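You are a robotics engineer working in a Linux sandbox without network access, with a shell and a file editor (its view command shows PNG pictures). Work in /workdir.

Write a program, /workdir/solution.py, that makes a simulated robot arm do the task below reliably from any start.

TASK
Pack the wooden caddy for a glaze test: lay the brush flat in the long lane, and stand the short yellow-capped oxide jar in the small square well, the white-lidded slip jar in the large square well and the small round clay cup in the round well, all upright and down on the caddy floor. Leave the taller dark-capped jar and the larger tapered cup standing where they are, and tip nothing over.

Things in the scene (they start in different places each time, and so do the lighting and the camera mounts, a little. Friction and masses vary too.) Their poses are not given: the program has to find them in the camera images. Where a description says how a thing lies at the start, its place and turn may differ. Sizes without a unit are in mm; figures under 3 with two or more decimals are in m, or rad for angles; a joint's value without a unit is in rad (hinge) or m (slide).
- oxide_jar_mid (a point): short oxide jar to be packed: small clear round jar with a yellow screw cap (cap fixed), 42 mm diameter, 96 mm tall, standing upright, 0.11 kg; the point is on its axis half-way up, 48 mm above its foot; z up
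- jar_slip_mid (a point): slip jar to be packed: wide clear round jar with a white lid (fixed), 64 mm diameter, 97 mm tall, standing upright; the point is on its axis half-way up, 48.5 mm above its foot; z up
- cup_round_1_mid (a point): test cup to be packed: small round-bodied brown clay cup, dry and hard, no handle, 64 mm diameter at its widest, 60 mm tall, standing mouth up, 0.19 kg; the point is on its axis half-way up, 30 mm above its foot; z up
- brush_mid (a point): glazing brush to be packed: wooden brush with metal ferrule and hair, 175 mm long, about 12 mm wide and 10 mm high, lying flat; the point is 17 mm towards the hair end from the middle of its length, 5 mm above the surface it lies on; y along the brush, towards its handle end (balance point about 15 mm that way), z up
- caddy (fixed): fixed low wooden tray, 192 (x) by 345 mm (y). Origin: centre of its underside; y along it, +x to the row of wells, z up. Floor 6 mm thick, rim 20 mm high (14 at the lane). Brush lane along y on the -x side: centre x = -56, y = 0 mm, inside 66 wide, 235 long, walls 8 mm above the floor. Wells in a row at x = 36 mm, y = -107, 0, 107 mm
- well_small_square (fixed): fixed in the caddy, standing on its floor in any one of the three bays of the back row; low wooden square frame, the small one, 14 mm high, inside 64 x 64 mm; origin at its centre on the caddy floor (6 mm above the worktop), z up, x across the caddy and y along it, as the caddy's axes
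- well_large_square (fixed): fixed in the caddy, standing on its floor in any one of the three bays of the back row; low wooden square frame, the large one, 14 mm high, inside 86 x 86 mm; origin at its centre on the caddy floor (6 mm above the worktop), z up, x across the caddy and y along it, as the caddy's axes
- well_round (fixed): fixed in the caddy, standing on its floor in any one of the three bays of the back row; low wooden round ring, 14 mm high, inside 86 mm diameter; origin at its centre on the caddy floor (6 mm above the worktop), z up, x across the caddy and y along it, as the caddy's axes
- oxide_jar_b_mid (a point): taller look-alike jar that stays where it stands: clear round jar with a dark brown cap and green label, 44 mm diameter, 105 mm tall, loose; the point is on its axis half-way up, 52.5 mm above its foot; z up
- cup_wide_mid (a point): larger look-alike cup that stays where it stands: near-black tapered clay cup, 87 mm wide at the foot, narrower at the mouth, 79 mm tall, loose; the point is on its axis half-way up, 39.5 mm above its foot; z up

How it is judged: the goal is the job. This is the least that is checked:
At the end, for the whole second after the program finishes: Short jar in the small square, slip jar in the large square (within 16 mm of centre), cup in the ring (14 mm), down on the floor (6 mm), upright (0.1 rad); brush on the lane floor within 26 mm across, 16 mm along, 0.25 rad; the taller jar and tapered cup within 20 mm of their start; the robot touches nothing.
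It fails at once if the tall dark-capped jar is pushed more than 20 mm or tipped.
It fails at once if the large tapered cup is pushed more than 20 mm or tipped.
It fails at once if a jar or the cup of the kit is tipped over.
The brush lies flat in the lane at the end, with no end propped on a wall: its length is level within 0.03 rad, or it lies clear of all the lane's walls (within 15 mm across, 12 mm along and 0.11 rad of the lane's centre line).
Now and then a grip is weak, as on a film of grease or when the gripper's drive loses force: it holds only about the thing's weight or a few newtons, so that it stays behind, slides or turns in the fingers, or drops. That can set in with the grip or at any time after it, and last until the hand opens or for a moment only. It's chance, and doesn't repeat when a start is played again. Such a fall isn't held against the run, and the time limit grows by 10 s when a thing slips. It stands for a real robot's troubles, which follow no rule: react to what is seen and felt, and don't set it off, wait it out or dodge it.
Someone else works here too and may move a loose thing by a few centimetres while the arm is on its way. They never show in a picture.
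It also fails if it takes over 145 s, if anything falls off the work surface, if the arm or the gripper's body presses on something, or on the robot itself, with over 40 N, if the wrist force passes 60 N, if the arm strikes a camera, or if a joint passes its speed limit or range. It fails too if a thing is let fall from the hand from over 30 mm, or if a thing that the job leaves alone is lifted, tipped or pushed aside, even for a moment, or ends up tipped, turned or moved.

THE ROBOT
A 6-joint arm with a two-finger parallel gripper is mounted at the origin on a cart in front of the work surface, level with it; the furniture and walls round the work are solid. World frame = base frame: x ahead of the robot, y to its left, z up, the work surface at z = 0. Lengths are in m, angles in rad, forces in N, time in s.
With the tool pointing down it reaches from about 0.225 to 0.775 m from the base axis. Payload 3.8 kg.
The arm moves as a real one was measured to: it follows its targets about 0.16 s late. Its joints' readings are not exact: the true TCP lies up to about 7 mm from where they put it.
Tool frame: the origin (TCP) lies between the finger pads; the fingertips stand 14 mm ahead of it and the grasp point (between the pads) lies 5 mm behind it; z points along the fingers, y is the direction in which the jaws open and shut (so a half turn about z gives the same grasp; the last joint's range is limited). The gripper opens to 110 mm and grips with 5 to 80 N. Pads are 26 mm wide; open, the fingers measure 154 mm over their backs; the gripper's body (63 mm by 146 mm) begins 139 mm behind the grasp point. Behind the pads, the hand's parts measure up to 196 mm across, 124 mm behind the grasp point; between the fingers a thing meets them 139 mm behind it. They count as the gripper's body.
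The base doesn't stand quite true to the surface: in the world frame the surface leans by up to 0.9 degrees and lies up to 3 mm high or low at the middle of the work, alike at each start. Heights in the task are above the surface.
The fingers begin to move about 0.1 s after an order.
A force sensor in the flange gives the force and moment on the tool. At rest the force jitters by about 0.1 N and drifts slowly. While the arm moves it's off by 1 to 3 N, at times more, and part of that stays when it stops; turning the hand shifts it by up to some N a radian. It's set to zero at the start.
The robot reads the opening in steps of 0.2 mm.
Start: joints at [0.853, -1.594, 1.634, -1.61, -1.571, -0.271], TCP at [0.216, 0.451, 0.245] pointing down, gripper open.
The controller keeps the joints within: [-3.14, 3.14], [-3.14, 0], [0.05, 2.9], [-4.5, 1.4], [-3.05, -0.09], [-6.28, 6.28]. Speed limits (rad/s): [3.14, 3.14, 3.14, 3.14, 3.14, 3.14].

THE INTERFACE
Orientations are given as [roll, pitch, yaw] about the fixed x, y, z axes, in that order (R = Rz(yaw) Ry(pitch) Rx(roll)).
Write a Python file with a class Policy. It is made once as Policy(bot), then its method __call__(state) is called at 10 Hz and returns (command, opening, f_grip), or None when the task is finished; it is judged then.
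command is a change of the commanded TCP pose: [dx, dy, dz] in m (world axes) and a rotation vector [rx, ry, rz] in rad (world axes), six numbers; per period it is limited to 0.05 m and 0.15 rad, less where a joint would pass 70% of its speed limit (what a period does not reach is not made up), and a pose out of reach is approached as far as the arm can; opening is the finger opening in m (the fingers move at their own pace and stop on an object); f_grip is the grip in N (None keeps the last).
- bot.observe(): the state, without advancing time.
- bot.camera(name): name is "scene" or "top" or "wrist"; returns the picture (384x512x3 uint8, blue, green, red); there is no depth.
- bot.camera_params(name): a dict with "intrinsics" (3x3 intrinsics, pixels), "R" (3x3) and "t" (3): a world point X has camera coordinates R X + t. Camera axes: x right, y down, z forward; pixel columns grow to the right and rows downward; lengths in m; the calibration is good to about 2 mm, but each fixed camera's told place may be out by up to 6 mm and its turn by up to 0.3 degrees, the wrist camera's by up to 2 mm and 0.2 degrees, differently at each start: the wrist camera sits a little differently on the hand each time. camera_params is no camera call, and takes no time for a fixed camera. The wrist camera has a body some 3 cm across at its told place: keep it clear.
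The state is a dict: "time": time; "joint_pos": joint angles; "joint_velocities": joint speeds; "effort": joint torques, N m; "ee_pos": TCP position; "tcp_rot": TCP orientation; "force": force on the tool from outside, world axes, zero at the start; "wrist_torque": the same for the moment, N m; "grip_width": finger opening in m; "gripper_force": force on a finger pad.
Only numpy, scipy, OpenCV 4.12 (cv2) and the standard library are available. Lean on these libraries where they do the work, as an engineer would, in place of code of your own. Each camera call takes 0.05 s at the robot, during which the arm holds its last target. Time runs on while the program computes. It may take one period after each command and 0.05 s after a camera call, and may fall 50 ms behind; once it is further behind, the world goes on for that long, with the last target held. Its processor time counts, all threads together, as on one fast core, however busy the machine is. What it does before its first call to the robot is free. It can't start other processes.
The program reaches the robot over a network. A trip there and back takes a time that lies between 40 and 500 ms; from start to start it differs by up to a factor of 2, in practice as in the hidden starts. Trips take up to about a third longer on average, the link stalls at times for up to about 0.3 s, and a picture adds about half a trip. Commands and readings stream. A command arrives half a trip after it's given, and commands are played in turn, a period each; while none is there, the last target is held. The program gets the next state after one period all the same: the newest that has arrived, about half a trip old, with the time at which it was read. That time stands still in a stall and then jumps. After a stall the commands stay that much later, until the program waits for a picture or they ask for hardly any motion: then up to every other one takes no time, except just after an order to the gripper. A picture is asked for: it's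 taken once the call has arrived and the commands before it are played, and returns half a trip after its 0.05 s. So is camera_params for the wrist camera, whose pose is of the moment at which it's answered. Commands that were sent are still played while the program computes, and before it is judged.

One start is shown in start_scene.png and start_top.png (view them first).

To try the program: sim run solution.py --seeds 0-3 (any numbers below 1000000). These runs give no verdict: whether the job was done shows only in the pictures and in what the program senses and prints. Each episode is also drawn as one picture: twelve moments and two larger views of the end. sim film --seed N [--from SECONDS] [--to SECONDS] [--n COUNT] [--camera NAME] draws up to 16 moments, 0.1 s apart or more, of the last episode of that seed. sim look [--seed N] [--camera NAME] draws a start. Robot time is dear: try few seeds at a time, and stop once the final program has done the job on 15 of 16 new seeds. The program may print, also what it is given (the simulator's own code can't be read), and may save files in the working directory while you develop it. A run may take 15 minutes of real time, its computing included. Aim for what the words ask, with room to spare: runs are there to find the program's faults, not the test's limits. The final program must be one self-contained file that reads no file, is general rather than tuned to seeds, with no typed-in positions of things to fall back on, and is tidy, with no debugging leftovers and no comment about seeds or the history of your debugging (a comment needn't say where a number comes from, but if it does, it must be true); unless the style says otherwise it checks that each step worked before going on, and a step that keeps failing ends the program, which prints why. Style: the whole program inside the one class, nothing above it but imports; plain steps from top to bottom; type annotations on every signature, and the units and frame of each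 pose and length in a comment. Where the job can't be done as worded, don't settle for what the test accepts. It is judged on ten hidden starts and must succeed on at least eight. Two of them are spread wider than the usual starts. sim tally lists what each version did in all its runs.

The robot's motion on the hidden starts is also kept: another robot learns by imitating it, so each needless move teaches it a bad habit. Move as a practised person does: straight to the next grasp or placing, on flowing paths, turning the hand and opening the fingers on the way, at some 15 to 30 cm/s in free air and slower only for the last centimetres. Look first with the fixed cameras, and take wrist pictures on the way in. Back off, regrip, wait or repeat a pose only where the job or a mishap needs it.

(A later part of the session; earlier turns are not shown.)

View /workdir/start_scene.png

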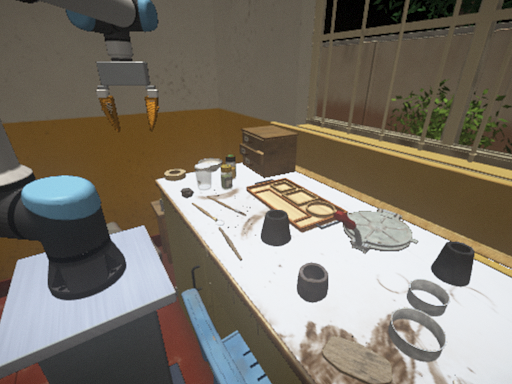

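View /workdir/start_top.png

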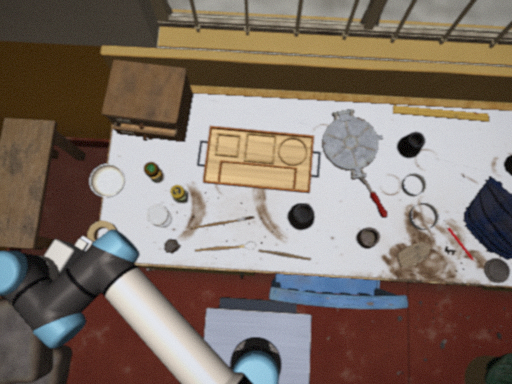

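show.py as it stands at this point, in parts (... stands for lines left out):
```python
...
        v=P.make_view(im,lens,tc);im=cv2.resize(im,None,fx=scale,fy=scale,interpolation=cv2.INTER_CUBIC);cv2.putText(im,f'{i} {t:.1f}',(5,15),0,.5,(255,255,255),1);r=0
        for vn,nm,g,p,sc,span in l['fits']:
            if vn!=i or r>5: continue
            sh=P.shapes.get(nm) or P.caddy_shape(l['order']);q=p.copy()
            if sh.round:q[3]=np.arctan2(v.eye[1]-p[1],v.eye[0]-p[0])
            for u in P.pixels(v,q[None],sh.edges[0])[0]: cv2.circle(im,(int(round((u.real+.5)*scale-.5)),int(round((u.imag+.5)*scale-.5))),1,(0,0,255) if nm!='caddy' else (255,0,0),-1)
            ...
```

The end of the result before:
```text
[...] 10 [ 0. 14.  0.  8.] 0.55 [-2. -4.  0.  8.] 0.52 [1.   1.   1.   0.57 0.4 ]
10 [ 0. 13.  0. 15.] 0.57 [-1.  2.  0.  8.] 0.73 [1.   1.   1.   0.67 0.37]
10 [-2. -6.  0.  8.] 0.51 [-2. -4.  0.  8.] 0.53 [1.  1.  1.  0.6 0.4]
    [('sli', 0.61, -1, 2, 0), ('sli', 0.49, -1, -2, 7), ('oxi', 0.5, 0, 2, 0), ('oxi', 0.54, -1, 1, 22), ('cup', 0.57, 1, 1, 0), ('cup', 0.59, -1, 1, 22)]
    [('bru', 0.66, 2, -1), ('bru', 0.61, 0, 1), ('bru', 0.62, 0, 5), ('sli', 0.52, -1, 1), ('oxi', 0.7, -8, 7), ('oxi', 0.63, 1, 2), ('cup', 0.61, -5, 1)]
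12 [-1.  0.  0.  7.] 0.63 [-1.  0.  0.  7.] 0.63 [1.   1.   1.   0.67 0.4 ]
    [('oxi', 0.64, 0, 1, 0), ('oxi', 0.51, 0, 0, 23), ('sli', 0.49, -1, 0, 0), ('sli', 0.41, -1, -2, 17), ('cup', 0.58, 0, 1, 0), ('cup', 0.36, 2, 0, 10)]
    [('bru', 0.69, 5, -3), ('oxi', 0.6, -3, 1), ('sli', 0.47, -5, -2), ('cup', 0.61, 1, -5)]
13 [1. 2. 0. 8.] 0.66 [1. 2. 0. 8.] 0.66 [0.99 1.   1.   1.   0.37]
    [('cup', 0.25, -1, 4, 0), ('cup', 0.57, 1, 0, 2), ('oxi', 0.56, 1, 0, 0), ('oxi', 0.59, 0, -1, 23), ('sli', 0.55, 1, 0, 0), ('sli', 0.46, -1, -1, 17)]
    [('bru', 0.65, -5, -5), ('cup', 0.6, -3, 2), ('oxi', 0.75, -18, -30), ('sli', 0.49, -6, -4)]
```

```bash
cd /workdir; python3 -c "
from show import *
l=L(13);states(l,11,15);pics(l,6,3,'m0.png',8,1.2)
import glob
for k in (2,3,4,5,6,7,9,10,12,13):
  print(k,[(round(s['time'],1),s['held'],round(s['gripper_force'],1)) for s in L(k)['states'] if s['held'] and s['gripper_force']<17][:6])"
```

View /workdir/m0.png

```text
11.10 pos [493.4 267.1  75.4] tgt [526.6 202.9  89.8] -1.64 w 60.0 o 0 gf 20.1 F [-0.3  0.4 -1.6] cup 0.00
11.19 pos [498.9 256.8  81.5] tgt [539.2 178.9  90.5] -1.64 w 55.5 o 0 gf 19.9 F [ 2.1  0.4 -9.2] cup 0.00
11.30 pos [509.1 237.4  86. ] tgt [551.7 154.8  90.8] -1.64 w 54.9 o 0 gf 19.9 F [ 0.7  0.8 -0.3] cup 0.00
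11.39 pos [519.7 217.3  88.3] tgt [564.3 130.8  90.9] -1.64 w 54.9 o 0 gf 19.9 F [ 1.5 -1.1 -1.9] cup 0.00
11.49 pos [531.9 194.   89.6] tgt [576.8 106.8  90.9] -1.64 w 54.9 o 0 gf 19.9 F [ 0.1 -0.3 -3. ] cup 0.00
11.59 pos [544.3 170.2  90.3] tgt [589.4  82.7  90.9] -1.64 w 54.9 o 0 gf 19.9 F [ 0.2 -0.6 -2.6] cup 0.00
11.62 pos [548.5 162.2  90.4] tgt [601.9  58.7  90.9] -1.64 w 54.9 o 0 gf 19.9 F [ 0.5 -1.8 -3.1] cup 0.00
11.80 pos [570.4 120.2  90.7] tgt [614.5  34.6  90.8] -1.64 w 54.9 o 0 gf 19.9 F [ 0.  -0.3 -2.2] cup 0.00
11.89 pos [581.9  98.2  90.8] tgt [627.   10.6  90.6] -1.64 w 54.9 o 0 gf 19.9 F [ 1.1 -1.7 -2.8] cup 0.00
11.98 pos [593.4  76.2  90.8] tgt [639.5 -13.3  90.3] -1.64 w 54.9 o 0 gf 19.9 F [ 0.9 -2.1 -3.5] cup 0.00
12.10 pos [608.   48.2  90.7] tgt [649.9 -33.3  89.6] -1.64 w 54.9 o 0 gf 19.9 F [ 0.5 -1.4 -2.4] cup 0.00
12.19 pos [619.5  26.1  90.6] tgt [657.3 -47.5  88.3] -1.64 w 54.9 o 0 gf 19.9 F [ 0.9 -0.7 -1.5] cup 0.00
12.29 pos [631.9   2.4  90.4] tgt [661.  -54.6  84.4] -1.64 w 54.9 o 0 gf 19.9 F [-0.1 -1.7 -1.4] cup 0.00
12.40 pos [643.9 -20.9  89.7] tgt [661.3 -55.   80.9] -1.64 w 54.9 o 0 gf 19.9 F [ 0.8 -1.8 -0.8] cup 0.00
12.50 pos [652.5 -37.8  88.5] tgt [659.6 -56.8  80.7] -1.64 w 54.9 o 0 gf 19.9 F [ 2.3 -2.3 -1.2] cup 0.02
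12.78 pos [660.6 -54.3  81.4] tgt [658.6 -57.9  77.8] -1.64 w 54.9 o 0 gf 19.9 F [ 0.6 -1.1 -1.9] cup 0.00
12.88 pos [660.5 -55.2  80.8] tgt [658.6 -57.9  75.7] -1.64 w 54.9 o 0 gf 19.9 F [ 0.9 -1.1 -1.4] cup 0.00
12.98 pos [659.7 -56.5  79.8] tgt [658.6 -57.9  74.4] -1.64 w 54.9 o 0 gf 19.9 F [ 0.6 -0.5 -0.8] cup 0.00
13.07 pos [659.  -57.3  78.2] tgt [658.6 -57.9  74.4] -1.64 w 54.9 o 0 gf 19.9 F [ 0.6 -1.8 -1. ] cup 0.00
13.18 pos [658.6 -57.7  76.1] tgt [658.6 -57.9  74.4] -1.64 w 54.9 o 78 gf 19.9 F [ 0.4 -1.6 -1.7] None 0.00
13.28 pos [658.5 -57.8  74.8] tgt [658.6 -57.9  74.4] -1.64 w 54.9 o 78 gf 19.9 F [ 0.7 -1.6 -1.8] None 0.00
13.38 pos [658.5 -57.9  74.4] tgt [658.6 -57.9  78. ] -1.64 w 58.0 o 78 gf 1.3 F [ 1.1 -1.6 -0.2] None 0.02
13.51 pos [658.6 -57.9  74.4] tgt [658.6 -57.9  87.8] -1.64 w 76.5 o 78 gf 0.0 F [ 0.8 -1.8  0.7] None 0.00
13.73 pos [658.6 -57.9  74.4] tgt [658.5 -58.  104.4] -1.64 w 78.0 o 78 gf 0.0 F [ 0.7 -1.5  0.7] None 0.00
13.83 pos [658.6 -57.9  74.5] tgt [657.9 -58.5 127.5] -1.64 w 78.0 o 78 gf 0.0 F [ 1.  -1.8  0.3] None 0.00
13.93 pos [658.6 -57.9  75.7] tgt [654.7 -61.1 148.2] -1.64 w 78.0 o 78 gf 0.0 F [-0.  -1.5  0. ] None 0.00
14.03 pos [658.5 -57.9  81.3] tgt [646.8 -67.5 160.5] -1.65 w 78.0 o 78 gf 0.0 F [ 1.  -1.2 -1.3] None 0.00
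14.13 pos [658.5 -57.9  92.3] tgt [631.7 -79.7 167. ] -1.67 w 78.0 o 78 gf 0.0 F [ 0.1 -1.7 -1.4] None 0.00
14.23 pos [658.3 -58.3 109.6] tgt [611.4 -96.1 169.2] -1.69 w 78.0 o 74 gf 0.0 F [ 0.5 -1.  -1.3] None 0.00
14.33 pos [657.  -59.6 130. ] tgt [ 590.5 -113.1  169.4] -1.71 w 78.0 o 74 gf 0.0 F [ 1.6 -1.  -0.8] None 0.00
14.43 pos [653.  -63.  146.1] tgt [ 569.6 -130.1  169.3] -1.73 w 78.0 o 74 gf 0.0 F [ 2.2 -1.1  0.3] None 0.00
14.53 pos [642.6 -71.4 159. ] tgt [ 550.3 -145.6  168.7] -1.75 w 78.0 o 74 gf 0.0 F [ 2.3 -0.5 -0.3] None 0.00
14.63 pos [627.3 -84.  165.5] tgt [ 536.2 -157.1  167. ] -1.76 w 75.0 o 74 gf 0.0 F [ 2.3 -1.  -0.1] None 0.00
14.73 pos [608.3 -99.6 168.4] tgt [ 528.1 -163.6  161.7] -1.77 w 74.1 o 74 gf 0.0 F [ 0.5 -0.   1.5] None 0.00
14.82 pos [ 589.7 -114.7  169.3] tgt [ 526.8 -164.7  153. ] -1.77 w 74.1 o 74 gf 0.0 F [-0.3 -0.9  0.3] None 0.00
14.93 pos [ 569.6 -131.   169.3] tgt [ 526.8 -164.8  149.4] -1.77 w 74.1 o 74 gf 0.0 F [ 1.1 -2.7  1.5] None 0.00
2 [(10.6, 'cup', 15.6)]
3 []
4 []
5 []
6 []
7 []
9 [(5.0, 'brush', 2.5), (5.1, 'brush', 1.8), (21.7, 'oxide jar', 15.9)]
10 [(30.3, 'oxide jar', 10.8), (30.4, 'oxide jar', 3.1), (30.5, 'oxide jar', 3.0), (30.6, 'oxide jar', 3.0), (30.7, 'oxide jar', 3.0), (30.8, 'oxide jar', 3.0)]
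12 []
13 [(18.6, 'oxide jar', 16.1), (18.8, 'oxide jar', 15.3), (18.8, 'oxide jar', 15.3), (18.9, 'oxide jar', 15.3), (19.1, 'oxide jar', 15.3), (19.1, 'oxide jar', 15.3)]
```

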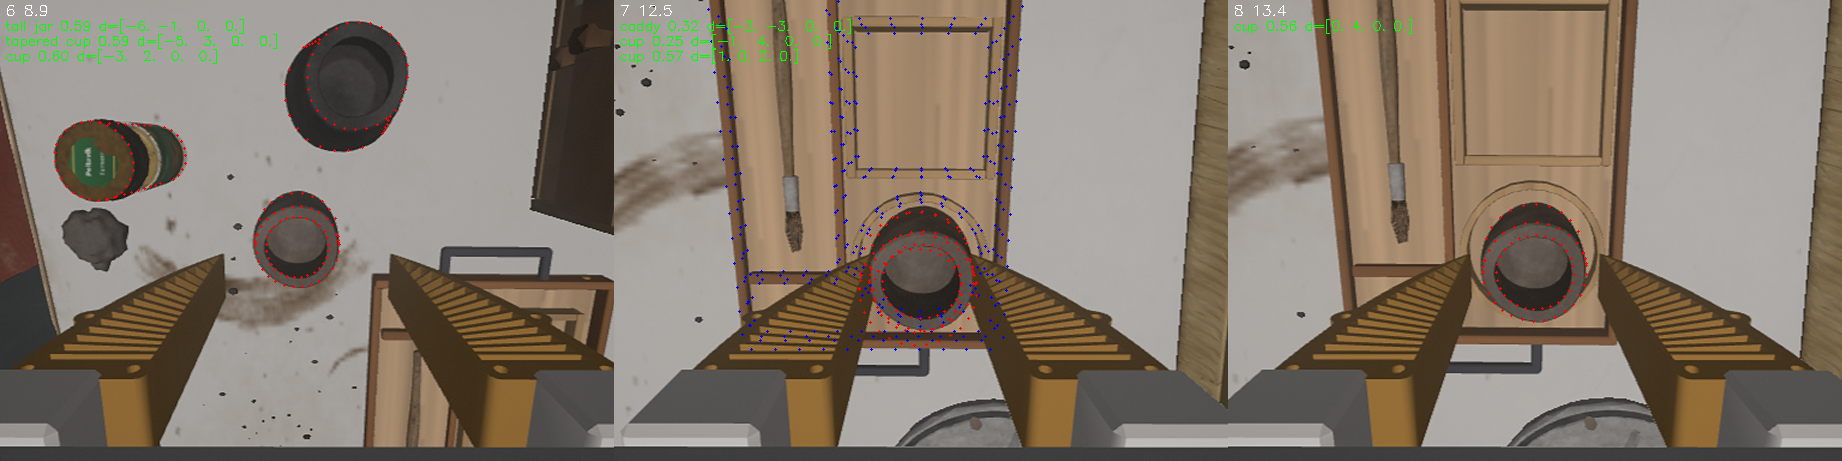

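```bash
cd /workdir; python3 -c "
from show import *
for k,t in ((2,21.8),(3,2.9),(8,9.0),(9,19.5),(13,3.1)):
  l=L(k);f=[f for f in l['fits'] if f[1]=='oxide jar' and f[5][0]==.06][0]
  T=[s['time'] for s in l['states']];p=np.array([np.interp(t,T,[s['ee_pos'][i] for s in l['states']]) for i in range(3)])
  d=p-f[2][:3]-(0,0,.048);print(k,d,np.linalg.norm(d),np.linalg.norm(d[:2]),'picture at',l['views'][f[0]][0])
"
```

```text
2 [0.1235 0.0317 0.1172] 0.17320641463532657 0.12753615574858607 picture at 22.375
3 [-0.0438  0.2845  0.076 ] 0.2977252558890872 0.28785362018197097 picture at 9.675
8 [0.0422 0.1019 0.1169] 0.16072218670385302 0.11028108095866812 picture at 9.4417
9 [ 0.0627 -0.0995  0.117 ] 0.16587668516517987 0.11759432587976067 picture at 19.9833
13 [-0.0866  0.2389  0.0572] 0.26050316644342303 0.25413908006506786 picture at 15.025
```

```bash
cd /workdir; export OMP_NUM_THREADS=1 OPENBLAS_NUM_THREADS=1; cp solution.py v1.py; cat > head.txt <<'E'
import itertools
from types import SimpleNamespace
from typing import Any, Generator, Optional, Sequence

import cv2
import numpy as np
from scipy.interpolate import BSpline
from scipy.spatial.transform import Rotation


class Policy:
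    """Packs the caddy: the brush in its lane, then the two jars and the cup in their wells.

    Lengths are in m, angles in rad, forces in N, times in s. "World" is the base frame as the
    joint readings give it.
    - A thing's pose is [x, y, z, yaw] of the middle of its underside. The brush's x axis points
      to its hair, a fallen jar's to its top.
    - A hand pose is [x, y, z, yaw, tilt] of the TCP; at tilt 0 the tool points straight down.
      The hand frame is at the TCP: x as the tool's, y across the jaws, z back to the wrist.
    """

    # A step yields one (command, opening, grip) a period and returns its trouble, or None.
    Step = Generator[tuple[np.ndarray, float, float], None, Optional[str]]

    PERIOD = 0.1                     # s
    TABLE = 0.0044                   # m, world z at which the fingertips touch the worktop
    FLOOR = TABLE + 0.006            # m, world z of the caddy's floor
    RIM = TABLE + 0.020              # m, world z of the top of its rim and wells
    CADDY_HALF = (0.096, 0.1725)     # m, caddy frame, half its size in x and y
    LANE_HALF = (0.033, 0.1175)      # m, caddy frame, half the lane's inside in x and y
    LANE_X, WELLS_X = -0.056, 0.036  # m, caddy frame
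    BAYS_Y = (-0.107, 0.0, 0.107)    # m, caddy frame
    WELLS = {"oxide jar": 0.032, "slip jar": 0.043, "cup": 0.043}  # m, half the inside of its well
    GRASP_Z = {"brush": 0.0158, "oxide jar": 0.066, "slip jar": 0.072, "cup": 0.036}  # m, TCP over its underside
    OPENING = {"brush": 0.032, "oxide jar": 0.074, "slip jar": 0.092, "cup": 0.094}   # m, to go round it
    BALANCE = -0.016                 # m, brush frame x of its balance point
    REACH = 0.775                    # m from the base axis
    TIP = 0.014                      # m, fingertips ahead of the TCP
    GRIP, FIRM = 20.0, 14.0          # N on a pad: ordered, and the least that counts as firm
    BUMP = 12.0                      # N, a sudden force that means a collision
    SPEED, LOADED_SPEED = 0.28, 0.22  # m/s
    ACCELERATION = 0.7               # m/s^2
    TURN_ARM = 0.22                  # m of path that one rad of turn counts as
    MARGIN = 0.022                   # m, clearance sought round the hand and its load
    SEEN = 0.3                       # least match (0 to 1) at which a thing counts as seen
    TRIES = 6
    WEAK = "the grip went weak at the lift"

    def __init__(self, bot: Any) -> None:
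        cv2.setNumThreads(1)
        self.bot = bot
        self.shapes = {  # m, see round_shape
            "tall jar": self.round_shape(0.105, (0.021,), 0.022, 0.003, 0.018, "green", 0.006),
            "oxide jar": self.round_shape(0.096, (0.0206,), 0.022, 0.012, 0.018, "yellow", 0.0155),
            "tapered cup": self.round_shape(0.079, (0.029,), 0.0435, 0.006, 0.0, "black", 0.024),
            "cup": self.round_shape(0.060, (0.0284, 0.0214), 0.032, 0.020, 0.0, "clay", 0.022),
            "slip jar": self.round_shape(0.097, (0.0307,), 0.026, 0.002, 0.010, "white", 0.018),
            "brush": self.brush_shape(),
        }
        self.trays = {order: self.caddy_shape(order) for order in itertools.permutations(self.WELLS)}
        self.blend = BSpline([0, 0, 0, 0, 1, 2, 3, 4, 4, 4, 4], np.eye(7), 3)(np.linspace(0, 4, 97))
        self.things: dict[str, np.ndarray] = {}  # poses (world) of the things whose place is known
        self.sighted: set[str] = set()           # what the wrist camera has seen from close by
        self.held: Optional[SimpleNamespace] = None
        self.forces: list[np.ndarray] = []       # N, world axes, one a period
        self.steps = self.run()

    def __call__(self, state: dict) -> Optional[tuple[np.ndarray, float, float]]:
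        self.state = state
        self.forces.append(np.array(state["force"]))
        return next(self.steps, None)

    # ---------------------------------------------------------------- the job

    def run(self) -> Step:
        """Look, pack the brush, pack the rest nearest first, and withdraw."""
        trouble = self.first_look()
        todo = list(self.GRASP_Z)
        while todo and not trouble:
            name = min(todo, key=self.urgency)
            trouble = yield from self.pack(name)
            todo.remove(name)
        if self.target[2] < 0.14:
            yield from self.follow(np.linspace(self.target, (*self.target[:2], 0.15, *self.target[3:]), 9))
        print(f"Stopped: {trouble}." if trouble else "Packed: each thing was seen in its place.")

    def urgency(self, name: str) -> float:
        """Sort key: the brush, then by distance from the hand (m), then things not yet seen."""
        if name not in self.things:
            return np.inf
        return 0.0 if name == "brush" else float(np.linalg.norm(self.things[name][:2] - self.target[:2]))

    def pack(self, name: str) -> Step:
        """Pick a thing and put it in its place; after a mishap, take up from where things stand."""
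        trouble = None
        for attempt in range(self.TRIES):
            if self.held:
                trouble = (yield from self.regrip()) if trouble == self.WEAK else None
            else:
                trouble = None if name in self.things else (yield from self.find_again(name, attempt > 0))
                if not trouble and self.in_place(name):
                    return None
                trouble = trouble or (yield from self.pick(name))
            trouble = trouble or (yield from self.carry(name)) or (yield from self.put_down(name))
            if not trouble:
                return None
            print(f"{self.state['time']:.1f} s, {name}: {trouble}")
            self.things.pop(name, None)
            if trouble == "it cannot be found":
                break
        return f"the {name} could not be packed: {trouble}"

    def pick(self, name: str) -> Step:
        """Fly in over a thing, sight it with the wrist camera, go down and grip it."""
        shape, opening = self.shapes[name], self.OPENING[name]
        hover = self.grasp_pose(name)
        hover[2] = self.things[name][2] + max(shape.height + 0.035, 0.075) + self.TIP
        if trouble := (yield from self.follow(self.route(hover, opening, arch=0.02), opening)):
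            return trouble

        view = self.wrist_view()
        for other, pose in list(self.things.items()):
            if other != name and self.shapes[other].round and np.linalg.norm(pose[:2] - hover[:2]) < 0.15:
                self.sight(view, other, self.shapes[other], 0.016)
        if not self.sight(view, name, shape, 0.06):
            return "it is no longer where it was seen"
        grasp = self.grasp_pose(name)
        if trouble := (yield from self.follow(self.route(grasp, opening), landing=True)):
            return trouble
        return (yield from self.grip(name, self.relative(grasp, self.things.pop(name))))

    def carry(self, name: str) -> Step:
        """Carry the held thing to just over its place, and sight both there."""
        hover = self.release_pose(name)
        hover[2] += self.RIM - self.FLOOR + 0.030
        if trouble := (yield from self.follow(self.route(hover, self.opening, arch=0.015))):
            return trouble
        view = self.wrist_view()
        self.sight_caddy(view)
        if self.shapes[name].round:
            self.sight_held(view)
        return None

    def put_down(self, name: str) -> Step:
        """Lower the held thing to the caddy's floor, let go, and check that it is in its place."""
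        release = self.release_pose(name)
        if trouble := (yield from self.follow(self.curve(release, self.target[2]), landing=True)):
            return trouble
        self.things[name] = self.absolute(release, self.held.pose)
        yield from self.let_go()
        if not self.sight(self.wrist_view(), name, self.shapes[name].close_up, 0.016):
            return "it is not to be seen in its place"
        return None if self.in_place(name) else "it is not right in its place"

    def place_of(self, name: str) -> np.ndarray:
        """Pose (world) that a thing should end in; the brush may also lie the other way round."""
        x, y = (self.LANE_X, 0.0) if name == "brush" else (self.WELLS_X, self.BAYS_Y[self.order.index(name)])
        return self.absolute(self.caddy, np.array([x, y, self.FLOOR - self.TABLE, np.pi / 2]))

    def in_place(self, name: str) -> bool:
        """Whether a thing, as last seen, is within the walls of its well or lane."""
        along, across, _, turn = abs(self.relative(self.place_of(name), self.things[name]))  # m, rad
        if name == "brush":
            return along < 0.011 and across + 0.104 * abs(np.sin(turn)) < 0.022 and abs(np.sin(turn)) < 0.15
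        return np.hypot(along, across) < 0.012

    def grasp_pose(self, name: str) -> np.ndarray:
        """Hand pose (world) that grips a thing, with room for the open fingers."""
        pose = self.things[name]
        poses, costs = [], []
        for shift in (0.0,) if self.shapes[name].round else np.arange(-4, 5) * 0.012:  # m along the brush
            spot = self.absolute(pose, np.array([(self.BALANCE + shift) * (name == "brush"), 0, 0, 0]))
            for yaw, z in itertools.product(self.yaws(name, pose[3]), (self.ground(spot), self.RIM)):
                if z < self.RIM or name == "brush":  # a dropped brush may lie on top of the caddy's walls
                    poses.append((*spot[:2], z + self.GRASP_Z[name], yaw, 0))
                    costs.append(200 * abs(shift) + 25 * (z == self.RIM))
        return self.roomiest(np.array(poses), self.OPENING[name], name, costs)

    def release_pose(self, name: str) -> np.ndarray:
        """Hand pose (world) that has the held thing in its place, a hair over the floor."""
        place = self.place_of(name) + (0, 0, 0.0005, 0)
        hand_on_thing = self.relative(self.held.pose, np.zeros(4))
        poses = [(*self.absolute(np.r_[place[:3], yaw + self.held.pose[3]], hand_on_thing), 0)
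                 for yaw in self.yaws(name, place[3] - self.held.pose[3])]
        return self.roomiest(np.array(poses), self.held.width + 0.018, name)

    def yaws(self, name: str, along: float) -> np.ndarray:
        """Hand yaws (world) to choose from: any for a round thing, else `along` and its half turns."""
        if self.shapes[name].round:
            yaws = self.target[3] + np.arange(-16, 17) * np.pi / 24
        else:
            yaws = along + np.arange(-6, 7) * np.pi
        return yaws[abs(yaws - self.start[3]) <= 1.2 * np.pi]

    # ---------------------------------------------------------------- mishaps

    def regrip(self) -> Step:
        """Go back down to where the thing was gripped, open, and grip it afresh."""
        held, self.held = self.held, None
        if held.name == "brush":  # the fingertips are past it already
            self.opening = self.OPENING[held.name]
        if trouble := (yield from self.follow(np.linspace(self.target, held.grasp, 9), landing=True)):
            return trouble
        self.opening = self.OPENING[held.name]
        yield from self.hold(3)
        return (yield from self.grip(held.name, held.pose))

    def find_again(self, name: str, near_hand: bool) -> Step:
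        """Look for a thing, first below the hand, then from the start pose; stand it up if it fell over."""
        shape = self.shapes[name]
        if near_hand:
            spot = np.r_[self.state["ee_pos"][:2], self.TABLE, self.target[3]]
            self.opening = max(self.opening, self.OPENING[name])
            yield from self.hold(1)
            lookout = np.r_[self.absolute(spot, np.array([0.05, 0, 0.215, 0])), 0]
            if trouble := (yield from self.follow(self.route(lookout, 0.11, arch=0.001), 0.11)):
                return trouble
            view = self.wrist_view()
            pose, score = self.find_near(view, shape, spot)
            if shape.round and score < 1.7 * self.SEEN:
                lying, lying_score = self.find_near(view, shape.fallen, spot)
                if lying_score > max(score, self.SEEN):
                    return (yield from self.stand_up(name, lying))
            if score > (1.1 if shape.round else 1.4) * self.SEEN:
                self.things[name] = pose
                self.sighted.add(name)
                return None
        else:
            self.find(name, [self.fixed_view("top")], self.fixed_view("scene"))
        if name not in self.things:
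            if trouble := (yield from self.follow(self.route(self.start, 0.11, arch=0.001), 0.11)):
                return trouble
            self.find(name, [self.fixed_view("top"), self.wrist_view()], self.fixed_view("scene"))
        return None if name in self.things else "it cannot be found"

    def stand_up(self, name: str, lying: np.ndarray) -> Step:
        """Grip a fallen jar or cup (pose in the world) with the hand tilted, turn it upright and set it down."""
        print(f"{self.state['time']:.1f} s, {name}: it has fallen over; standing it up")
        shape, opening = self.shapes[name], self.OPENING[name]
        held_at = 0.6 * shape.height  # m from its foot
        axis = self.absolute(lying, np.array([held_at - shape.height / 2, 0, max(shape.radius, 0.023), 0]))
        yaws = lying[3] + np.arange(-6, 7) * np.pi
        poses = np.array([(*axis[:3], yaw, lean * np.cos(yaw - lying[3])) for lean in (0.8, 0.55, 0.3)
                          for yaw in yaws[abs(yaws - self.start[3]) <= 1.2 * np.pi]])
        grasp = self.roomiest(poses, opening, name, -4 * abs(poses[:, 4]))
        tilt = grasp[4] - np.sign(grasp[4]) * np.pi / 2  # of the hand, once the thing is upright
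        spots = [self.first_spots[name]] * (name in self.first_spots) + [lying[:2]] * (self.ground(lying) == self.TABLE)
        if not spots:
            return "there is no spot to stand it on"
        poses = np.array([(*spot, self.TABLE + held_at + 0.003, yaw, tilt) for spot in spots
                          for yaw in self.start[3] + np.arange(-14, 15) * np.pi / 12])

        if trouble := (yield from self.follow(self.route(grasp, opening, arch=0.1), opening, landing=True)):
            return trouble
        if trouble := (yield from self.grip(name, np.array([0, 0, -held_at, 0]), tilt)):
            return trouble
        release = self.roomiest(poses, opening, name)
        if trouble := (yield from self.follow(self.route(release, self.opening, arch=0.07), landing=True)):
            return trouble
        yield from self.let_go()
        self.things[name] = np.r_[release[:2], self.TABLE, 0]
        return None

    # ---------------------------------------------------------------- the fingers

    def grip(self, name: str, pose: np.ndarray, tilt: float = 0.0) -> Step:
        """Close gently on a thing; open and close again if the grip is weak.

        `pose` is the thing's, taken from the TCP along the hand's yaw when the hand's tilt is `tilt`.
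        """
        width = 2 * self.shapes[name].radius  # m
        for _ in range(3):
            while self.opening > max(width - 0.006, 0.005):
                self.opening = max(self.opening - 0.012, 0.0)
                yield from self.hold(1)
            self.opening = 0.0
            for _ in range(10):
                yield from self.hold(1)
                if self.state["gripper_force"] > self.FIRM:
                    break
            if not max(0.002, 0.7 * width - 0.005) < self.state["grip_width"] < 1.15 * width + 0.003:
                return f"the fingers closed to {1000 * self.state['grip_width']:.0f} mm, which is not its width"
            if self.state["gripper_force"] > self.FIRM:
                self.held = SimpleNamespace(name=name, width=self.state["grip_width"], pose=pose, tilt=tilt,
                                            grasp=self.target.copy())
                return None
            self.opening = self.OPENING[name]
            yield from self.hold(4)
        return "the grip stays weak"

    def let_go(self) -> Step:
        """Let the arm finish coming down, then open the fingers just clear of the held thing."""
        yield from self.hold(1)
        self.opening, self.held = self.held.width + 0.018, None
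        yield from self.hold(2)

    # ---------------------------------------------------------------- moving

    def order_move(self, pose: np.ndarray) -> tuple[np.ndarray, float, float]:
        """The command that sends the hand to a pose (world)."""
        turn = self.tool_rotation(pose) * self.tool_rotation(self.target).inv()
        command = np.r_[pose[:3] - self.target[:3], turn.as_rotvec()]
        self.target = pose.copy()
        return command, self.opening, self.GRIP

    def hold(self, periods: int) -> Step:
        for _ in range(periods):
            yield self.order_move(self.target)

    def follow(self, path: np.ndarray, opening: Optional[float] = None, landing: bool = False) -> Step:
        """Move along hand poses (world), going to `opening` (m) midway; stop when the grip fails or at a bump."""
        poses = self.pace(path, landing)
        for count, pose in enumerate(poses):
            if opening is not None and count >= 0.5 * len(poses):
                self.opening = opening
            yield self.order_move(pose)
            if self.held:
                if self.state["grip_width"] < 0.5 * self.held.width:
                    self.held = None
                    return "it slipped from the fingers"
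                lifted = np.linalg.norm(pose[:3] - self.held.grasp[:3])  # m
                if self.state["gripper_force"] < self.FIRM and lifted < 0.033 and not landing:
                    return self.WEAK
            if np.linalg.norm(self.forces[-1] - np.median(self.forces[-6:], axis=0)) > self.BUMP:
                yield self.order_move(poses[max(count - 2, 0)])
                yield self.order_move(poses[max(count - 4, 0)])
                return "the hand met something"
        return None

    def pace(self, path: np.ndarray, landing: bool) -> np.ndarray:
        """One hand pose (world) a period along a path: smooth, and slow at the end of a landing."""
        scale = np.array([1, 1, 1, self.TURN_ARM, 1.6 * self.TURN_ARM])
        travelled = np.r_[0, np.cumsum(np.linalg.norm(np.diff(path * scale, axis=0), axis=1) + 1e-9)]  # m
        s, step = np.linspace(0, travelled[-1], int(travelled[-1] / 0.004) + 4, retstep=True)
        path = np.column_stack([np.interp(s, travelled, axis) for axis in path.T])
        bend = np.linalg.norm(np.gradient(np.gradient(path[:, :3], step, axis=0), step, axis=0), axis=1)  # 1/m
        limit = np.minimum(self.LOADED_SPEED if self.held else self.SPEED,
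                           np.sqrt(1.5 * self.ACCELERATION / (bend + 1e-6)))  # m/s
        if landing:
            limit = np.minimum(limit, 0.02 + 5.0 * (s[-1] - s))
        limit[[0, -1]] = 0.0
        speed = np.sqrt((limit ** 2 + 2 * self.ACCELERATION * abs(s[:, None] - s)).min(axis=1))
        times = np.r_[0, np.cumsum(2 * step / (speed[1:] + speed[:-1]))]
        ticks = np.linspace(0, times[-1], int(np.ceil(times[-1] / self.PERIOD)) + 1)[1:]
        return np.column_stack([np.interp(ticks, times, axis) for axis in path.T])

    @staticmethod
    def tool_rotation(pose: np.ndarray) -> Rotation:
        """From the tool's axes to the world's, for a hand pose."""
        return Rotation.from_euler("xyz", (np.pi, pose[4], pose[3]))

    # ---------------------------------------------------------------- keeping clear

    def curve(self, goal: np.ndarray, level: float, swerve: complex = 0j) -> np.ndarray:
        """Rounded path of hand poses (world): up to the height `level` (m), across, and down to the goal.

        `swerve` (m, world x + 1j * y) shifts its middle.
        """
        start = self.target
        up, down = (np.array([0, 0, max(level - end[2], 0), 0, 0]) for end in (start, goal))
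        middle = (start + up + goal + down) / 2 + (swerve.real, swerve.imag, 0, 0, 0)
        return self.blend @ np.array([start, start + 0.75 * up, start + up, middle, goal + down, goal + 0.75 * down, goal])

    def route(self, goal: np.ndarray, opening: float, arch: float = 0.0) -> np.ndarray:
        """The shortest path (hand poses, world) with room round it, coming down at least `arch` (m).

        A load is kept low, so that it has not far to fall. `opening` (m) is the fingers' at the goal.
        """
        heading = np.angle(complex(*(goal - self.target)[:2]))
        swerves = [0j] + [size * np.exp(1j * (heading + side * np.pi / 4)) for size in (0.07, 0.14, 0.21) for side in range(8)]
        ways = []
        for lift, swerve in itertools.product((0, 0.02, 0.04, 0.06, 0.085, 0.11), swerves):  # m
            path = self.curve(goal, lift + (goal[2] + arch if arch else self.target[2] - 0.005), swerve)
            length = np.linalg.norm(np.diff(path[:, :3], axis=0), axis=1).sum()
            ways.append((length + 0.2 * abs(swerve) + (2 * lift if self.held else 0), path))
        ways.sort(key=lambda way: way[0])

        hands, obstacles = (self.hand_points(self.opening), self.hand_points(opening)), self.obstacles()
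        best_cost, best = np.inf, None
        for cost, path in ways:
            if cost >= best_cost:
                break
            halves = zip((path[:49:4], path[:47:-4]), hands)  # each from its end to the middle
            cost += 30 * max(self.shortfall(half, hand, obstacles) for half, hand in halves)
            if cost < best_cost:
                best_cost, best = cost, path
        return best

    def shortfall(self, path: np.ndarray, hand: np.ndarray, obstacles: np.ndarray) -> float:
        """Most room (m) that a path (hand poses, world) lacks; near its first pose, less room will do."""
        room = self.clearance(path, hand, obstacles)
        away = np.linalg.norm(path[:, :2] - path[0, :2], axis=1)[:, None]  # m
        return max(0.0, (np.minimum(self.MARGIN, room[0] - 0.003 + 0.5 * away) - room).max())

    def roomiest(self, poses: np.ndarray, opening: float, name: str, costs: Any = 0.0) -> np.ndarray:
        """Of hand poses (world) at a thing, the one with room and little turn; `costs` count as rad of turn."""
        hand, obstacles = self.hand_points(opening), self.obstacles(without=name)
        room = np.min([self.clearance(poses + (0, 0, up, 0, 0), hand, obstacles) for up in (0, 0.04, 0.08)], axis=0)
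        crowding = (np.maximum(1 - room / self.MARGIN, 0) ** 2 + 3 * (room < 0)).sum(axis=1)
        wrist = abs(poses[:, 0] + 1j * poses[:, 1] + 0.33 * np.sin(poses[:, 4]) * np.exp(1j * poses[:, 3]))  # m from the base axis
        strain = abs(wrist - np.clip(wrist, 0.32, self.REACH))
        return poses[np.argmin(abs(poses[:, 3] - self.target[3]) + 8 * crowding + 300 * strain + np.array(costs))]

    def hand_points(self, opening: float) -> np.ndarray:
        """Points (m, hand frame) on the hand at an opening (m), and on its load."""
        gap = max(opening, self.held.width if self.held else 0) / 2
        slabs = [(0.013, (gap / 2, gap, gap + 0.008) if gap < 0.02 else (gap, gap + 0.008), -self.TIP),
                 (0.013, (gap, gap + 0.022), 0.02), (0.013, (gap, gap + 0.022), 0.055), (0.016, (gap, gap + 0.025), 0.09),
                 (0.025, (gap, gap + 0.043), 0.125), (0.032, (0.025, 0.073), 0.144), (0.032, (0.073,), 0.18),
                 (0.04, (0.04,), 0.25), (0.05, (0.05,), 0.33)]  # half thickness, distances from the middle, height
        points = [(i * x, j * y, z) for x, ys, z in slabs for y in ys for i in (-1, 1) for j in (-1, 1)]
        points += [(0, j * y, -self.TIP) for y in slabs[0][1] for j in (-1, 1)]
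        points += [(self.mount[0, 3] + x, y, -self.mount[2, 3] - 0.02) for x in (-0.02, 0.02) for y in (-0.02, 0.02)]
        if self.held:
            hull = [self.absolute(self.held.pose, np.r_[point, 0])[:3] for point in self.shapes[self.held.name].hull]
            points += list(Rotation.from_euler("y", -self.held.tilt).apply(hull))
        return np.array(points)

    def obstacles(self, without: str = "") -> np.ndarray:
        """Upright rounded boxes, rows of x, y, yaw, half x, half y, rounding, low z, high z (world)."""
        (half_x, half_y), (lane_x, lane_y) = self.CADDY_HALF, self.LANE_HALF
        walls = [(0.0035 - half_x, 0, 0.0035, half_y, 0.014), (self.LANE_X + lane_x + 0.003, 0, 0.003, lane_y, 0.014),
                 (self.WELLS_X + 0.006, 0, 0.054, half_y, 0.02)]  # caddy frame: x, y, half x, half y, height
        for side in (-1, 1):
            walls += [(0, side * (half_y - 0.0035), half_x, 0.0035, 0.02), (0, side * (half_y + 0.013), 0.043, 0.013, 0.018),
                      (self.LANE_X, side * (lane_y + 0.003), lane_x, 0.003, 0.014)]
        rows = [(*self.absolute(self.caddy, np.array([x, y, 0, 0]))[[0, 1, 3]], wide, long, 0, -1, self.TABLE + height)
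                for x, y, wide, long, height in walls]
        rows += [(*pose[[0, 1, 3]], self.shapes[name].half_length, 0, self.shapes[name].radius, -1,
                  pose[2] + self.shapes[name].height) for name, pose in self.things.items() if name != without]
        return np.vstack([rows, self.fixtures])

    @staticmethod
    def clearance(poses: np.ndarray, points: np.ndarray, obstacles: np.ndarray) -> np.ndarray:
        """Gap (m) from points of the hand frame to obstacles, for each hand pose (world) and obstacle."""
        x, y, yaw, half_x, half_y, rounding, low, high = obstacles.T.astype(np.float32)
        tilted = (points[:, 2] + 1j * points[:, 0]) * np.exp(1j * poses[:, 4:])  # up + 1j * forward
        flat = poses[:, :1] + 1j * poses[:, 1:2] + np.exp(1j * poses[:, 3:4]) * (tilted.imag + 1j * points[:, 1])
        flat = (flat.astype(np.complex64)[..., None] - (x + 1j * y)) * np.exp(-1j * yaw)
        z = (poses[:, 2:3] + tilted.real).astype(np.float32)[..., None]
        over_x, over_y = abs(flat.real) - half_x, abs(flat.imag) - half_y
        beside = np.hypot(np.maximum(over_x, 0), np.maximum(over_y, 0)) + np.minimum(np.maximum(over_x, over_y), 0) - rounding
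        beyond = np.maximum(z - high, low - z)
        return (np.hypot(np.maximum(beside, 0), np.maximum(beyond, 0)) + np.minimum(np.maximum(beside, beyond), 0)).min(axis=1)

    @staticmethod
    def absolute(frame: np.ndarray, pose: np.ndarray) -> np.ndarray:
        """A thing's pose, given in `frame`, in the frame that `frame` is given in."""
        flat = complex(*pose[:2]) * np.exp(1j * frame[3])
        return frame[:4] + (flat.real, flat.imag, pose[2], pose[3])

    @staticmethod
    def relative(frame: np.ndarray, pose: np.ndarray) -> np.ndarray:
        """A thing's pose in `frame`; both are given in the same frame."""
        change = pose - frame[:4]
        flat = complex(*change[:2]) * np.exp(-1j * frame[3])
        return np.r_[flat.real, flat.imag, change[2:]]

E
python3 - <<'E'
from ed import Ed
old=open('v1.py').read()
open('solution.py','w').write(open('head.txt').read()+old[old.index("    # ---------------------------------------------------------------- looking"):])
rep=Ed()
def between(a,b): return rep.s[rep.s.index(a):rep.s.index(b)]
rep(between("    def first_look(","    def find_caddy("),'''    def first_look(self) -> Optional[str]:
        """Find everything before moving. The wrist camera sees what the arm hides from above."""
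        self.start = np.r_[self.state["ee_pos"], self.state["tcp_rot"][2], 0]  # hand pose, world
        self.target, self.opening = self.start.copy(), 0.11  # the last hand pose and opening (m) ordered
        told = self.bot.camera_params("wrist")
        self.lens = told["intrinsics"]
        to_camera = np.vstack([np.c_[told["R"], told["t"]], (0, 0, 0, 1)])
        self.mount = np.linalg.inv(to_camera @ self.tool_frame(self.start))  # m, from the camera's frame to the tool's
        top, scene, wrist = self.fixed_view("top"), self.fixed_view("scene"), self.wrist_view()
        if not self.find_caddy(top):
            return "the caddy is not to be seen"
        self.order = self.find_wells(top)
        for name in self.shapes:
            self.find(name, [top, wrist], scene)
        self.first_spots = {name: pose[:2].copy() for name, pose in self.things.items()}  # m, world
        self.fixtures = np.reshape(self.find_clutter(top) + self.find_lever(top, scene), (-1, 8))  # see obstacles
        return None

''')
rep(between("    def find(","    def along_lines("),'''    def find(self, name: str, views: list[SimpleNamespace], scene: SimpleNamespace) -> None:
        """Search the worktop for a thing in views from above; the scene view backs it up."""
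        shape = self.shapes[name]
        grid = self.free_spots(np.array([0.53, 0]), (0.243, 0.56), 0.003)
        guesses = [guess for view in views + [scene] * (name == "slip jar")  # which is faint from above
                   for guess in self.peaks(view, shape, grid if shape.round else self.along_lines(view, grid))]
        best = (1.8 if shape.round else 1.5) * self.SEEN
        span, step = (0.012, 0.012, 0, 0.04), (0.003, 0.003, 0, 0 if shape.round else 0.02)
        for guess in guesses:
            pose, score = max((self.fit(view, shape, guess, span, step) for view in views), key=lambda fit: fit[1])
            if shape.round and score > 0.1:
                score += 0.7 * self.edge_match(scene, shape, self.spread(pose, span, step)).max()
            if score > best:
                best, self.things[name] = score, np.r_[pose[:2], self.ground(pose), pose[3]]

    def find_near(self, view: SimpleNamespace, shape: SimpleNamespace, spot: np.ndarray) -> tuple[np.ndarray, float]:
        """Best pose (world) of a shape round a spot (world) in a wrist view, and its match."""
        poses = self.free_spots(spot[:2], (0.15, 0.15), 0.002 if shape.round else 0.003)
        if shape is self.shapes["brush"]:
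            poses = self.along_lines(view, poses)
        elif not shape.round:
            poses = self.free_spots(spot[:2], (0.15, 0.15), 0.004)
            poses = (poses[:, None] + self.spread(np.zeros(4), (0, 0, 0, np.pi), (0, 0, 0, np.pi / 24))[1:]).reshape(-1, 4)
        fits = [(np.r_[spot[:3], 0], 0.0)]
        for guess in self.peaks(view, shape, poses):
            guess[2] = self.ground(guess)
            if guess[2] == self.FLOOR and not shape.round and shape is not self.shapes["brush"]:
                guess[2] = self.RIM - 0.003  # a fallen jar lies on the walls
            fits.append(self.fit(view, shape, guess, (0.008, 0.008, 0, 0.09), (0.002, 0.002, 0, 0 if shape.round else 0.03)))
        return max(fits, key=lambda fit: fit[1])

    def free_spots(self, middle: np.ndarray, span: Sequence[float], step: float) -> np.ndarray:
        """Poses (world) on the worktop round `middle`, within reach and clear of known jars and cups; all in m."""
        grid = self.spread(np.r_[middle, self.TABLE, 0], (*span, 0, 0), (step, step, 0, 0))
        grid = grid[np.hypot(grid[:, 0], grid[:, 1]) < self.REACH]
        for name, pose in self.things.items():
            if self.shapes[name].round:
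                grid = grid[np.hypot(*(grid - pose)[:, :2].T) > self.shapes[name].radius + 0.015]
        return grid

    def peaks(self, view: SimpleNamespace, shape: SimpleNamespace, poses: np.ndarray) -> list[np.ndarray]:
        """The few poses (world) that match best, no two of them alike."""
        score, found = self.match(view, shape, poses), []
        while score.any() and len(found) < (3 if shape.round else 8):
            found.append(poses[score.argmax()].copy())
            change = poses - found[-1]
            score[(np.hypot(change[:, 0], change[:, 1]) < 0.03) & (np.cos(change[:, 3]) > 0)] = 0
        return found

''')
rep(between("    def sight(","    def ground("),'''    def sight(self, view: SimpleNamespace, name: str, shape: SimpleNamespace, span: float) -> bool:
        """Update a thing's pose from a wrist view, if its shape is seen within `span` (m) of it."""
        step = (0.002, 0.002, 0, 0) if shape.round else (0.003, 0.003, 0, 0.03)
        pose, score = self.fit(view, shape, self.things[name], (span, span, 0, 8 * span), step)
        if score > self.SEEN:
            self.things[name] = np.r_[pose[:2], self.ground(pose), pose[3]]
            self.sighted.add(name)
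        return score > self.SEEN

    def sight_caddy(self, view: SimpleNamespace) -> None:
        """Update the caddy's pose from a wrist view, and over the lane check the wells' order.

        The first shift is the top camera's error, so it also goes for all that only it has seen.
        """
        first = "caddy" not in self.sighted
        span, step = ((0.018, 0.018, 0, 0.024), (0.002, 0.002, 0, 0.012)) if first else ((0.002, 0.002, 0, 0), (0.001, 0.001, 0, 0))
        pose, score = self.fit(view, self.trays[self.order], self.caddy, span, step)
        if score < 0.5 * self.SEEN:
            return
        if first:
            shift = (pose - self.caddy)[:2]  # m, world
            self.fixtures[:, :2] += shift
            for name in self.things.keys() - self.sighted:
                self.things[name][:2] += shift
            self.sighted.add("caddy")
        if first and self.held.name == "brush":
            self.order = max(self.trays, key=lambda order: self.match(view, self.trays[order], pose[None])[0]
                             + 0.015 * (order == self.order))
        self.caddy = pose

    def sight_held(self, view: SimpleNamespace) -> None:
        """Update how the held jar or cup sits in the hand: it may have slid in the fingers."""
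        shape, guess = self.shapes[self.held.name], self.absolute(view.hand, self.held.pose)
        pose, score = self.fit(view, shape, guess, (0.004, 0.004, 0, 0), (0.001, 0.001, 0, 0))
        slid, slid_score = self.fit(view, shape, guess - (0, 0, 0.018, 0), (0.003, 0.003, 0.027, 0), (0.0015, 0.0015, 0.003, 0))
        if slid_score > score + 0.08 and abs(slid[2] - guess[2]) > 0.004:
            pose, score = slid - (0, 0, 0.002, 0), slid_score  # reckoned low: better a hair's drop than a push
        if score > self.SEEN:
            self.held.pose = self.relative(view.hand, pose)

''')
rep("lag = np.r_[state[\"ee_pos\"], state[\"tcp_rot\"][2]] - self.target","lag = np.r_[state[\"ee_pos\"], state[\"tcp_rot\"][2], 0] - self.target")
rep('''    @staticmethod
    def tool_frame(pose: np.ndarray)''','''    def tool_frame(self, pose: np.ndarray)''')
rep('Rotation.from_euler("xyz", (np.pi, 0, pose[3])).as_matrix()','self.tool_rotation(pose).as_matrix()')
rep(between("    def round_shape(","    def brush_shape("),'''    def round_shape(self, height: float, rims: Sequence[float], belly: float, belly_z: float,
                    cap: float, colour: str, patch: float) -> SimpleNamespace:
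        """A jar or cup, standing (as seen from +x) and fallen.

        `rims` are the radii on its top, `belly` that of its lower outline at the height `belly_z`,
        `cap` the depth of its cap, and `patch` the radius of the ring on its top that has the colour.
        """
        radius = max(belly, rims[0])
        sides = [np.array([(0, side * belly, belly_z), (0, side * rims[0], height)]) for side in (-1, 1)]
        lines = [self.arc(rim, height, 29) for rim in rims] + [self.arc(belly, belly_z, 11, 1.3)] + sides
        shape = SimpleNamespace(round=True, height=height, radius=radius, half_length=0.0,
                                hull=np.vstack([self.arc(radius, z, 9)[1:] for z in (0, height)]),
                                edges=self.outline(lines, 0.012), patches=[(colour, self.arc(patch, height, 9)[1:])])
        shape.close_up = shape

        rings = {(min(belly, rims[0]), 0.0), (rims[0], height - cap), (rims[0], height)}
        lines = [self.arc(ring, z, 7, 1.4) for ring, z in rings] + sides + [self.arc(rims[0], height - 0.006, 3, 0.6)]
        *lines, coloured = (line[:, ::-1] + (-height / 2, 0, radius) for line in lines)
        shape.fallen = SimpleNamespace(round=False, edges=self.outline(lines, 0.009), patches=[(colour, coloured)])
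        return shape

''')
rep(between("        return SimpleNamespace(round=False, height=0.010","    def caddy_shape("),'''        patches = [(colour, np.array([(x, 0, 0.006) for x in xs])) for colour, xs in colours]
        edges = self.outline(lines, 0.008)
        return SimpleNamespace(round=False, height=0.010, radius=0.005, half_length=0.099, edges=edges, patches=patches,
                               hull=np.linspace((-0.104, 0, 0), (0.104, 0, 0), 11),
                               close_up=SimpleNamespace(round=False, edges=edges, patches=patches[1:3]))  # the hand hides the hair

''')
rep('''        """The top and foot edges of the caddy's rim and lane, and of the wells for the things in `order`."""''','''        """The top edges of the caddy's rim and lane; given an `order` of things, also their wells and all foot edges."""''')
rep("x, y = self.LANE_X + 0.033 + wall, 0.1175 + wall","x, y = np.array(self.LANE_HALF) + wall + (self.LANE_X, 0)")
rep("        lines += [np.array(line) * (1, 1, 0)","        if order:\n            lines += [np.array(line) * (1, 1, 0)")
rep("self.outline(lines, 0.018), patches=[])","self.outline(lines, 0.018 if order else 0.008), patches=[])")
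E
sed -i "s/or \['caddy'\]/or [n+' fallen' for n,x in s.shapes.items() if getattr(x,'fallen',None) is shape] or ['caddy']/" mkdev.sh
sed -i "s/sh=P.shapes.get(nm) or P.caddy_shape(l\['order'\])/sh=P.shapes[nm[:-7]].fallen if nm.endswith('fallen') else P.shapes.get(nm) or P.caddy_shape(l['order'])/" show.py
python3 t2.py 'range(24)' | cut -c1-110; cat > t9.py <<'E'
from show import *
import time
# wells' order from the wrist view over the lane; the fallen jar of seed 8
for k in (2,3,4,5,6,7,8,9,10,12,13):
    l=L(k);f=[f for f in l['fits'] if f[1]=='caddy' and f[0]>2][0];v=P.make_view(*l['views'][f[0]][1:])
    S=sorted(((P.match(v,t,f[3][None])[0],o) for o,t in P.trays.items()),reverse=True);print(k,S[0][1]==l['order'],np.round([s for s,o in S],3))
l=L(8);P.caddy=l['caddy'];P.things={};v=P.make_view(*l['views'][8][1:])
for sh in (P.shapes['oxide jar'],P.shapes['oxide jar'].fallen,P.shapes['slip jar'].fallen):
    t=time.time();print(P.find_near(v,sh,np.array([.48,-.13,.0044,0])),time.time()-t)
E
python3 t9.py
```

```text
0 None 0.50s [0.5827 0.0375 0.0044 6.1048] ('cup', 'oxide jar', 'slip jar') [0.594 9.   ] 24 []
1 None 0.45s [0.5775 0.1032 0.0044 0.1451] ('slip jar', 'cup', 'oxide jar') [0.659 9.   ] 21 []
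2 None 0.44s [0.6327 0.0342 0.0044 6.1414] ('slip jar', 'oxide jar', 'cup') [0.641 9.   ] 17 []
3 None 0.44s [0.6661 0.0324 0.0044 0.0233] ('oxide jar', 'slip jar', 'cup') [0.636 9.   ] 22 []
4 None 0.47s [0.6402 0.0451 0.0044 6.1353] ('slip jar', 'cup', 'oxide jar') [0.678 9.   ] 17 []
5 None 0.47s [0.633  0.0537 0.0044 6.2119] ('cup', 'oxide jar', 'slip jar') [0.625 9.   ] 16 []
6 None 0.43s [0.5657 0.0523 0.0044 6.2499] ('slip jar', 'oxide jar', 'cup') [0.592 9.   ] 18 []
7 None 0.46s [0.6383 0.055  0.0044 6.1963] ('oxide jar', 'slip jar', 'cup') [0.597 9.   ] 16 []
8 None 0.43s [0.5916 0.0529 0.0044 0.0944] ('slip jar', 'oxide jar', 'cup') [0.647 9.   ] 18 []
9 None 0.45s [0.6591 0.0375 0.0044 0.0968] ('cup', 'slip jar', 'oxide jar') [0.496 9.   ] 16 []
10 None 0.43s [0.6382 0.0421 0.0044 6.1577] ('slip jar', 'oxide jar', 'cup') [0.581 9.   ] 17 []
11 None 0.46s [0.6079 0.0345 0.0044 6.1266] ('oxide jar', 'cup', 'slip jar') [0.583 9.   ] 30 []
12 None 0.44s [0.6183 0.0618 0.0044 6.1811] ('slip jar', 'cup', 'oxide jar') [0.597 9.   ] 18 []
13 None 0.42s [0.6337 0.0548 0.0044 6.2004] ('cup', 'slip jar', 'oxide jar') [0.618 9.   ] 19 []
14 None 0.43s [0.6265 0.0588 0.0044 0.1266] ('slip jar', 'oxide jar', 'cup') [0.634 9.   ] 18 []
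15 None 0.43s [0.642  0.0688 0.0044 6.1289] ('cup', 'oxide jar', 'slip jar') [0.576 9.   ] 19 []
16 None 0.44s [0.6055 0.0437 0.0044 6.2281] ('slip jar', 'cup', 'oxide jar') [0.571 9.   ] 20 []
17 None 0.42s [0.6307 0.045  0.0044 6.2394] ('oxide jar', 'cup', 'slip jar') [0.646 9.   ] 20 []
18 None 0.47s [0.5736 0.0722 0.0044 6.1338] ('oxide jar', 'cup', 'slip jar') [0.641 9.   ] 24 []
19 None 0.47s [0.6379 0.0555 0.0044 6.1338] ('slip jar', 'cup', 'oxide jar') [0.629 9.   ] 18 []
20 None 0.44s [0.586  0.0405 0.0044 0.0075] ('slip jar', 'oxide jar', 'cup') [0.587 9.   ] 18 []
21 None 0.45s [0.644  0.0564 0.0044 6.1454] ('oxide jar', 'slip jar', 'cup') [0.631 9.   ] 19 []
22 None 0.45s [0.6247 0.0395 0.0044 0.05  ] ('cup', 'oxide jar', 'slip jar') [0.59 9.  ] 16 []
23 None 0.43s [0.6355 0.0463 0.0044 6.1483] ('oxide jar', 'cup', 'slip jar') [0.596 9.   ] 21 []
2 True [0.313 0.256 0.243 0.22  0.217 0.182]
3 True [0.28  0.225 0.218 0.207 0.198 0.173]
4 True [0.301 0.252 0.199 0.193 0.191 0.154]
5 True [0.232 0.177 0.173 0.151 0.143 0.111]
6 True [0.277 0.241 0.217 0.203 0.197 0.176]
7 True [0.264 0.201 0.196 0.18  0.167 0.146]
8 False [0.293 0.243 0.23  0.202 0.183 0.161]
9 True [0.305 0.246 0.238 0.18  0.175 0.175]
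10 True [0.321 0.246 0.245 0.205 0.195 0.179]
12 True [0.266 0.217 0.198 0.174 0.172 0.146]
13 True [0.293 0.249 0.246 0.205 0.192 0.19 ]
(array([ 0.5025, -0.0365,  0.0044,  0.    ]), 0.17455442934346618) 0.006689310073852539
(array([ 0.463 , -0.082 ,  0.0044,  0.8229]), 0.4664149284362793) 0.12048673629760742
(array([ 0.514 , -0.23  ,  0.0044, -1.6158]), 0.3331007659435272) 0.44607114791870117
```

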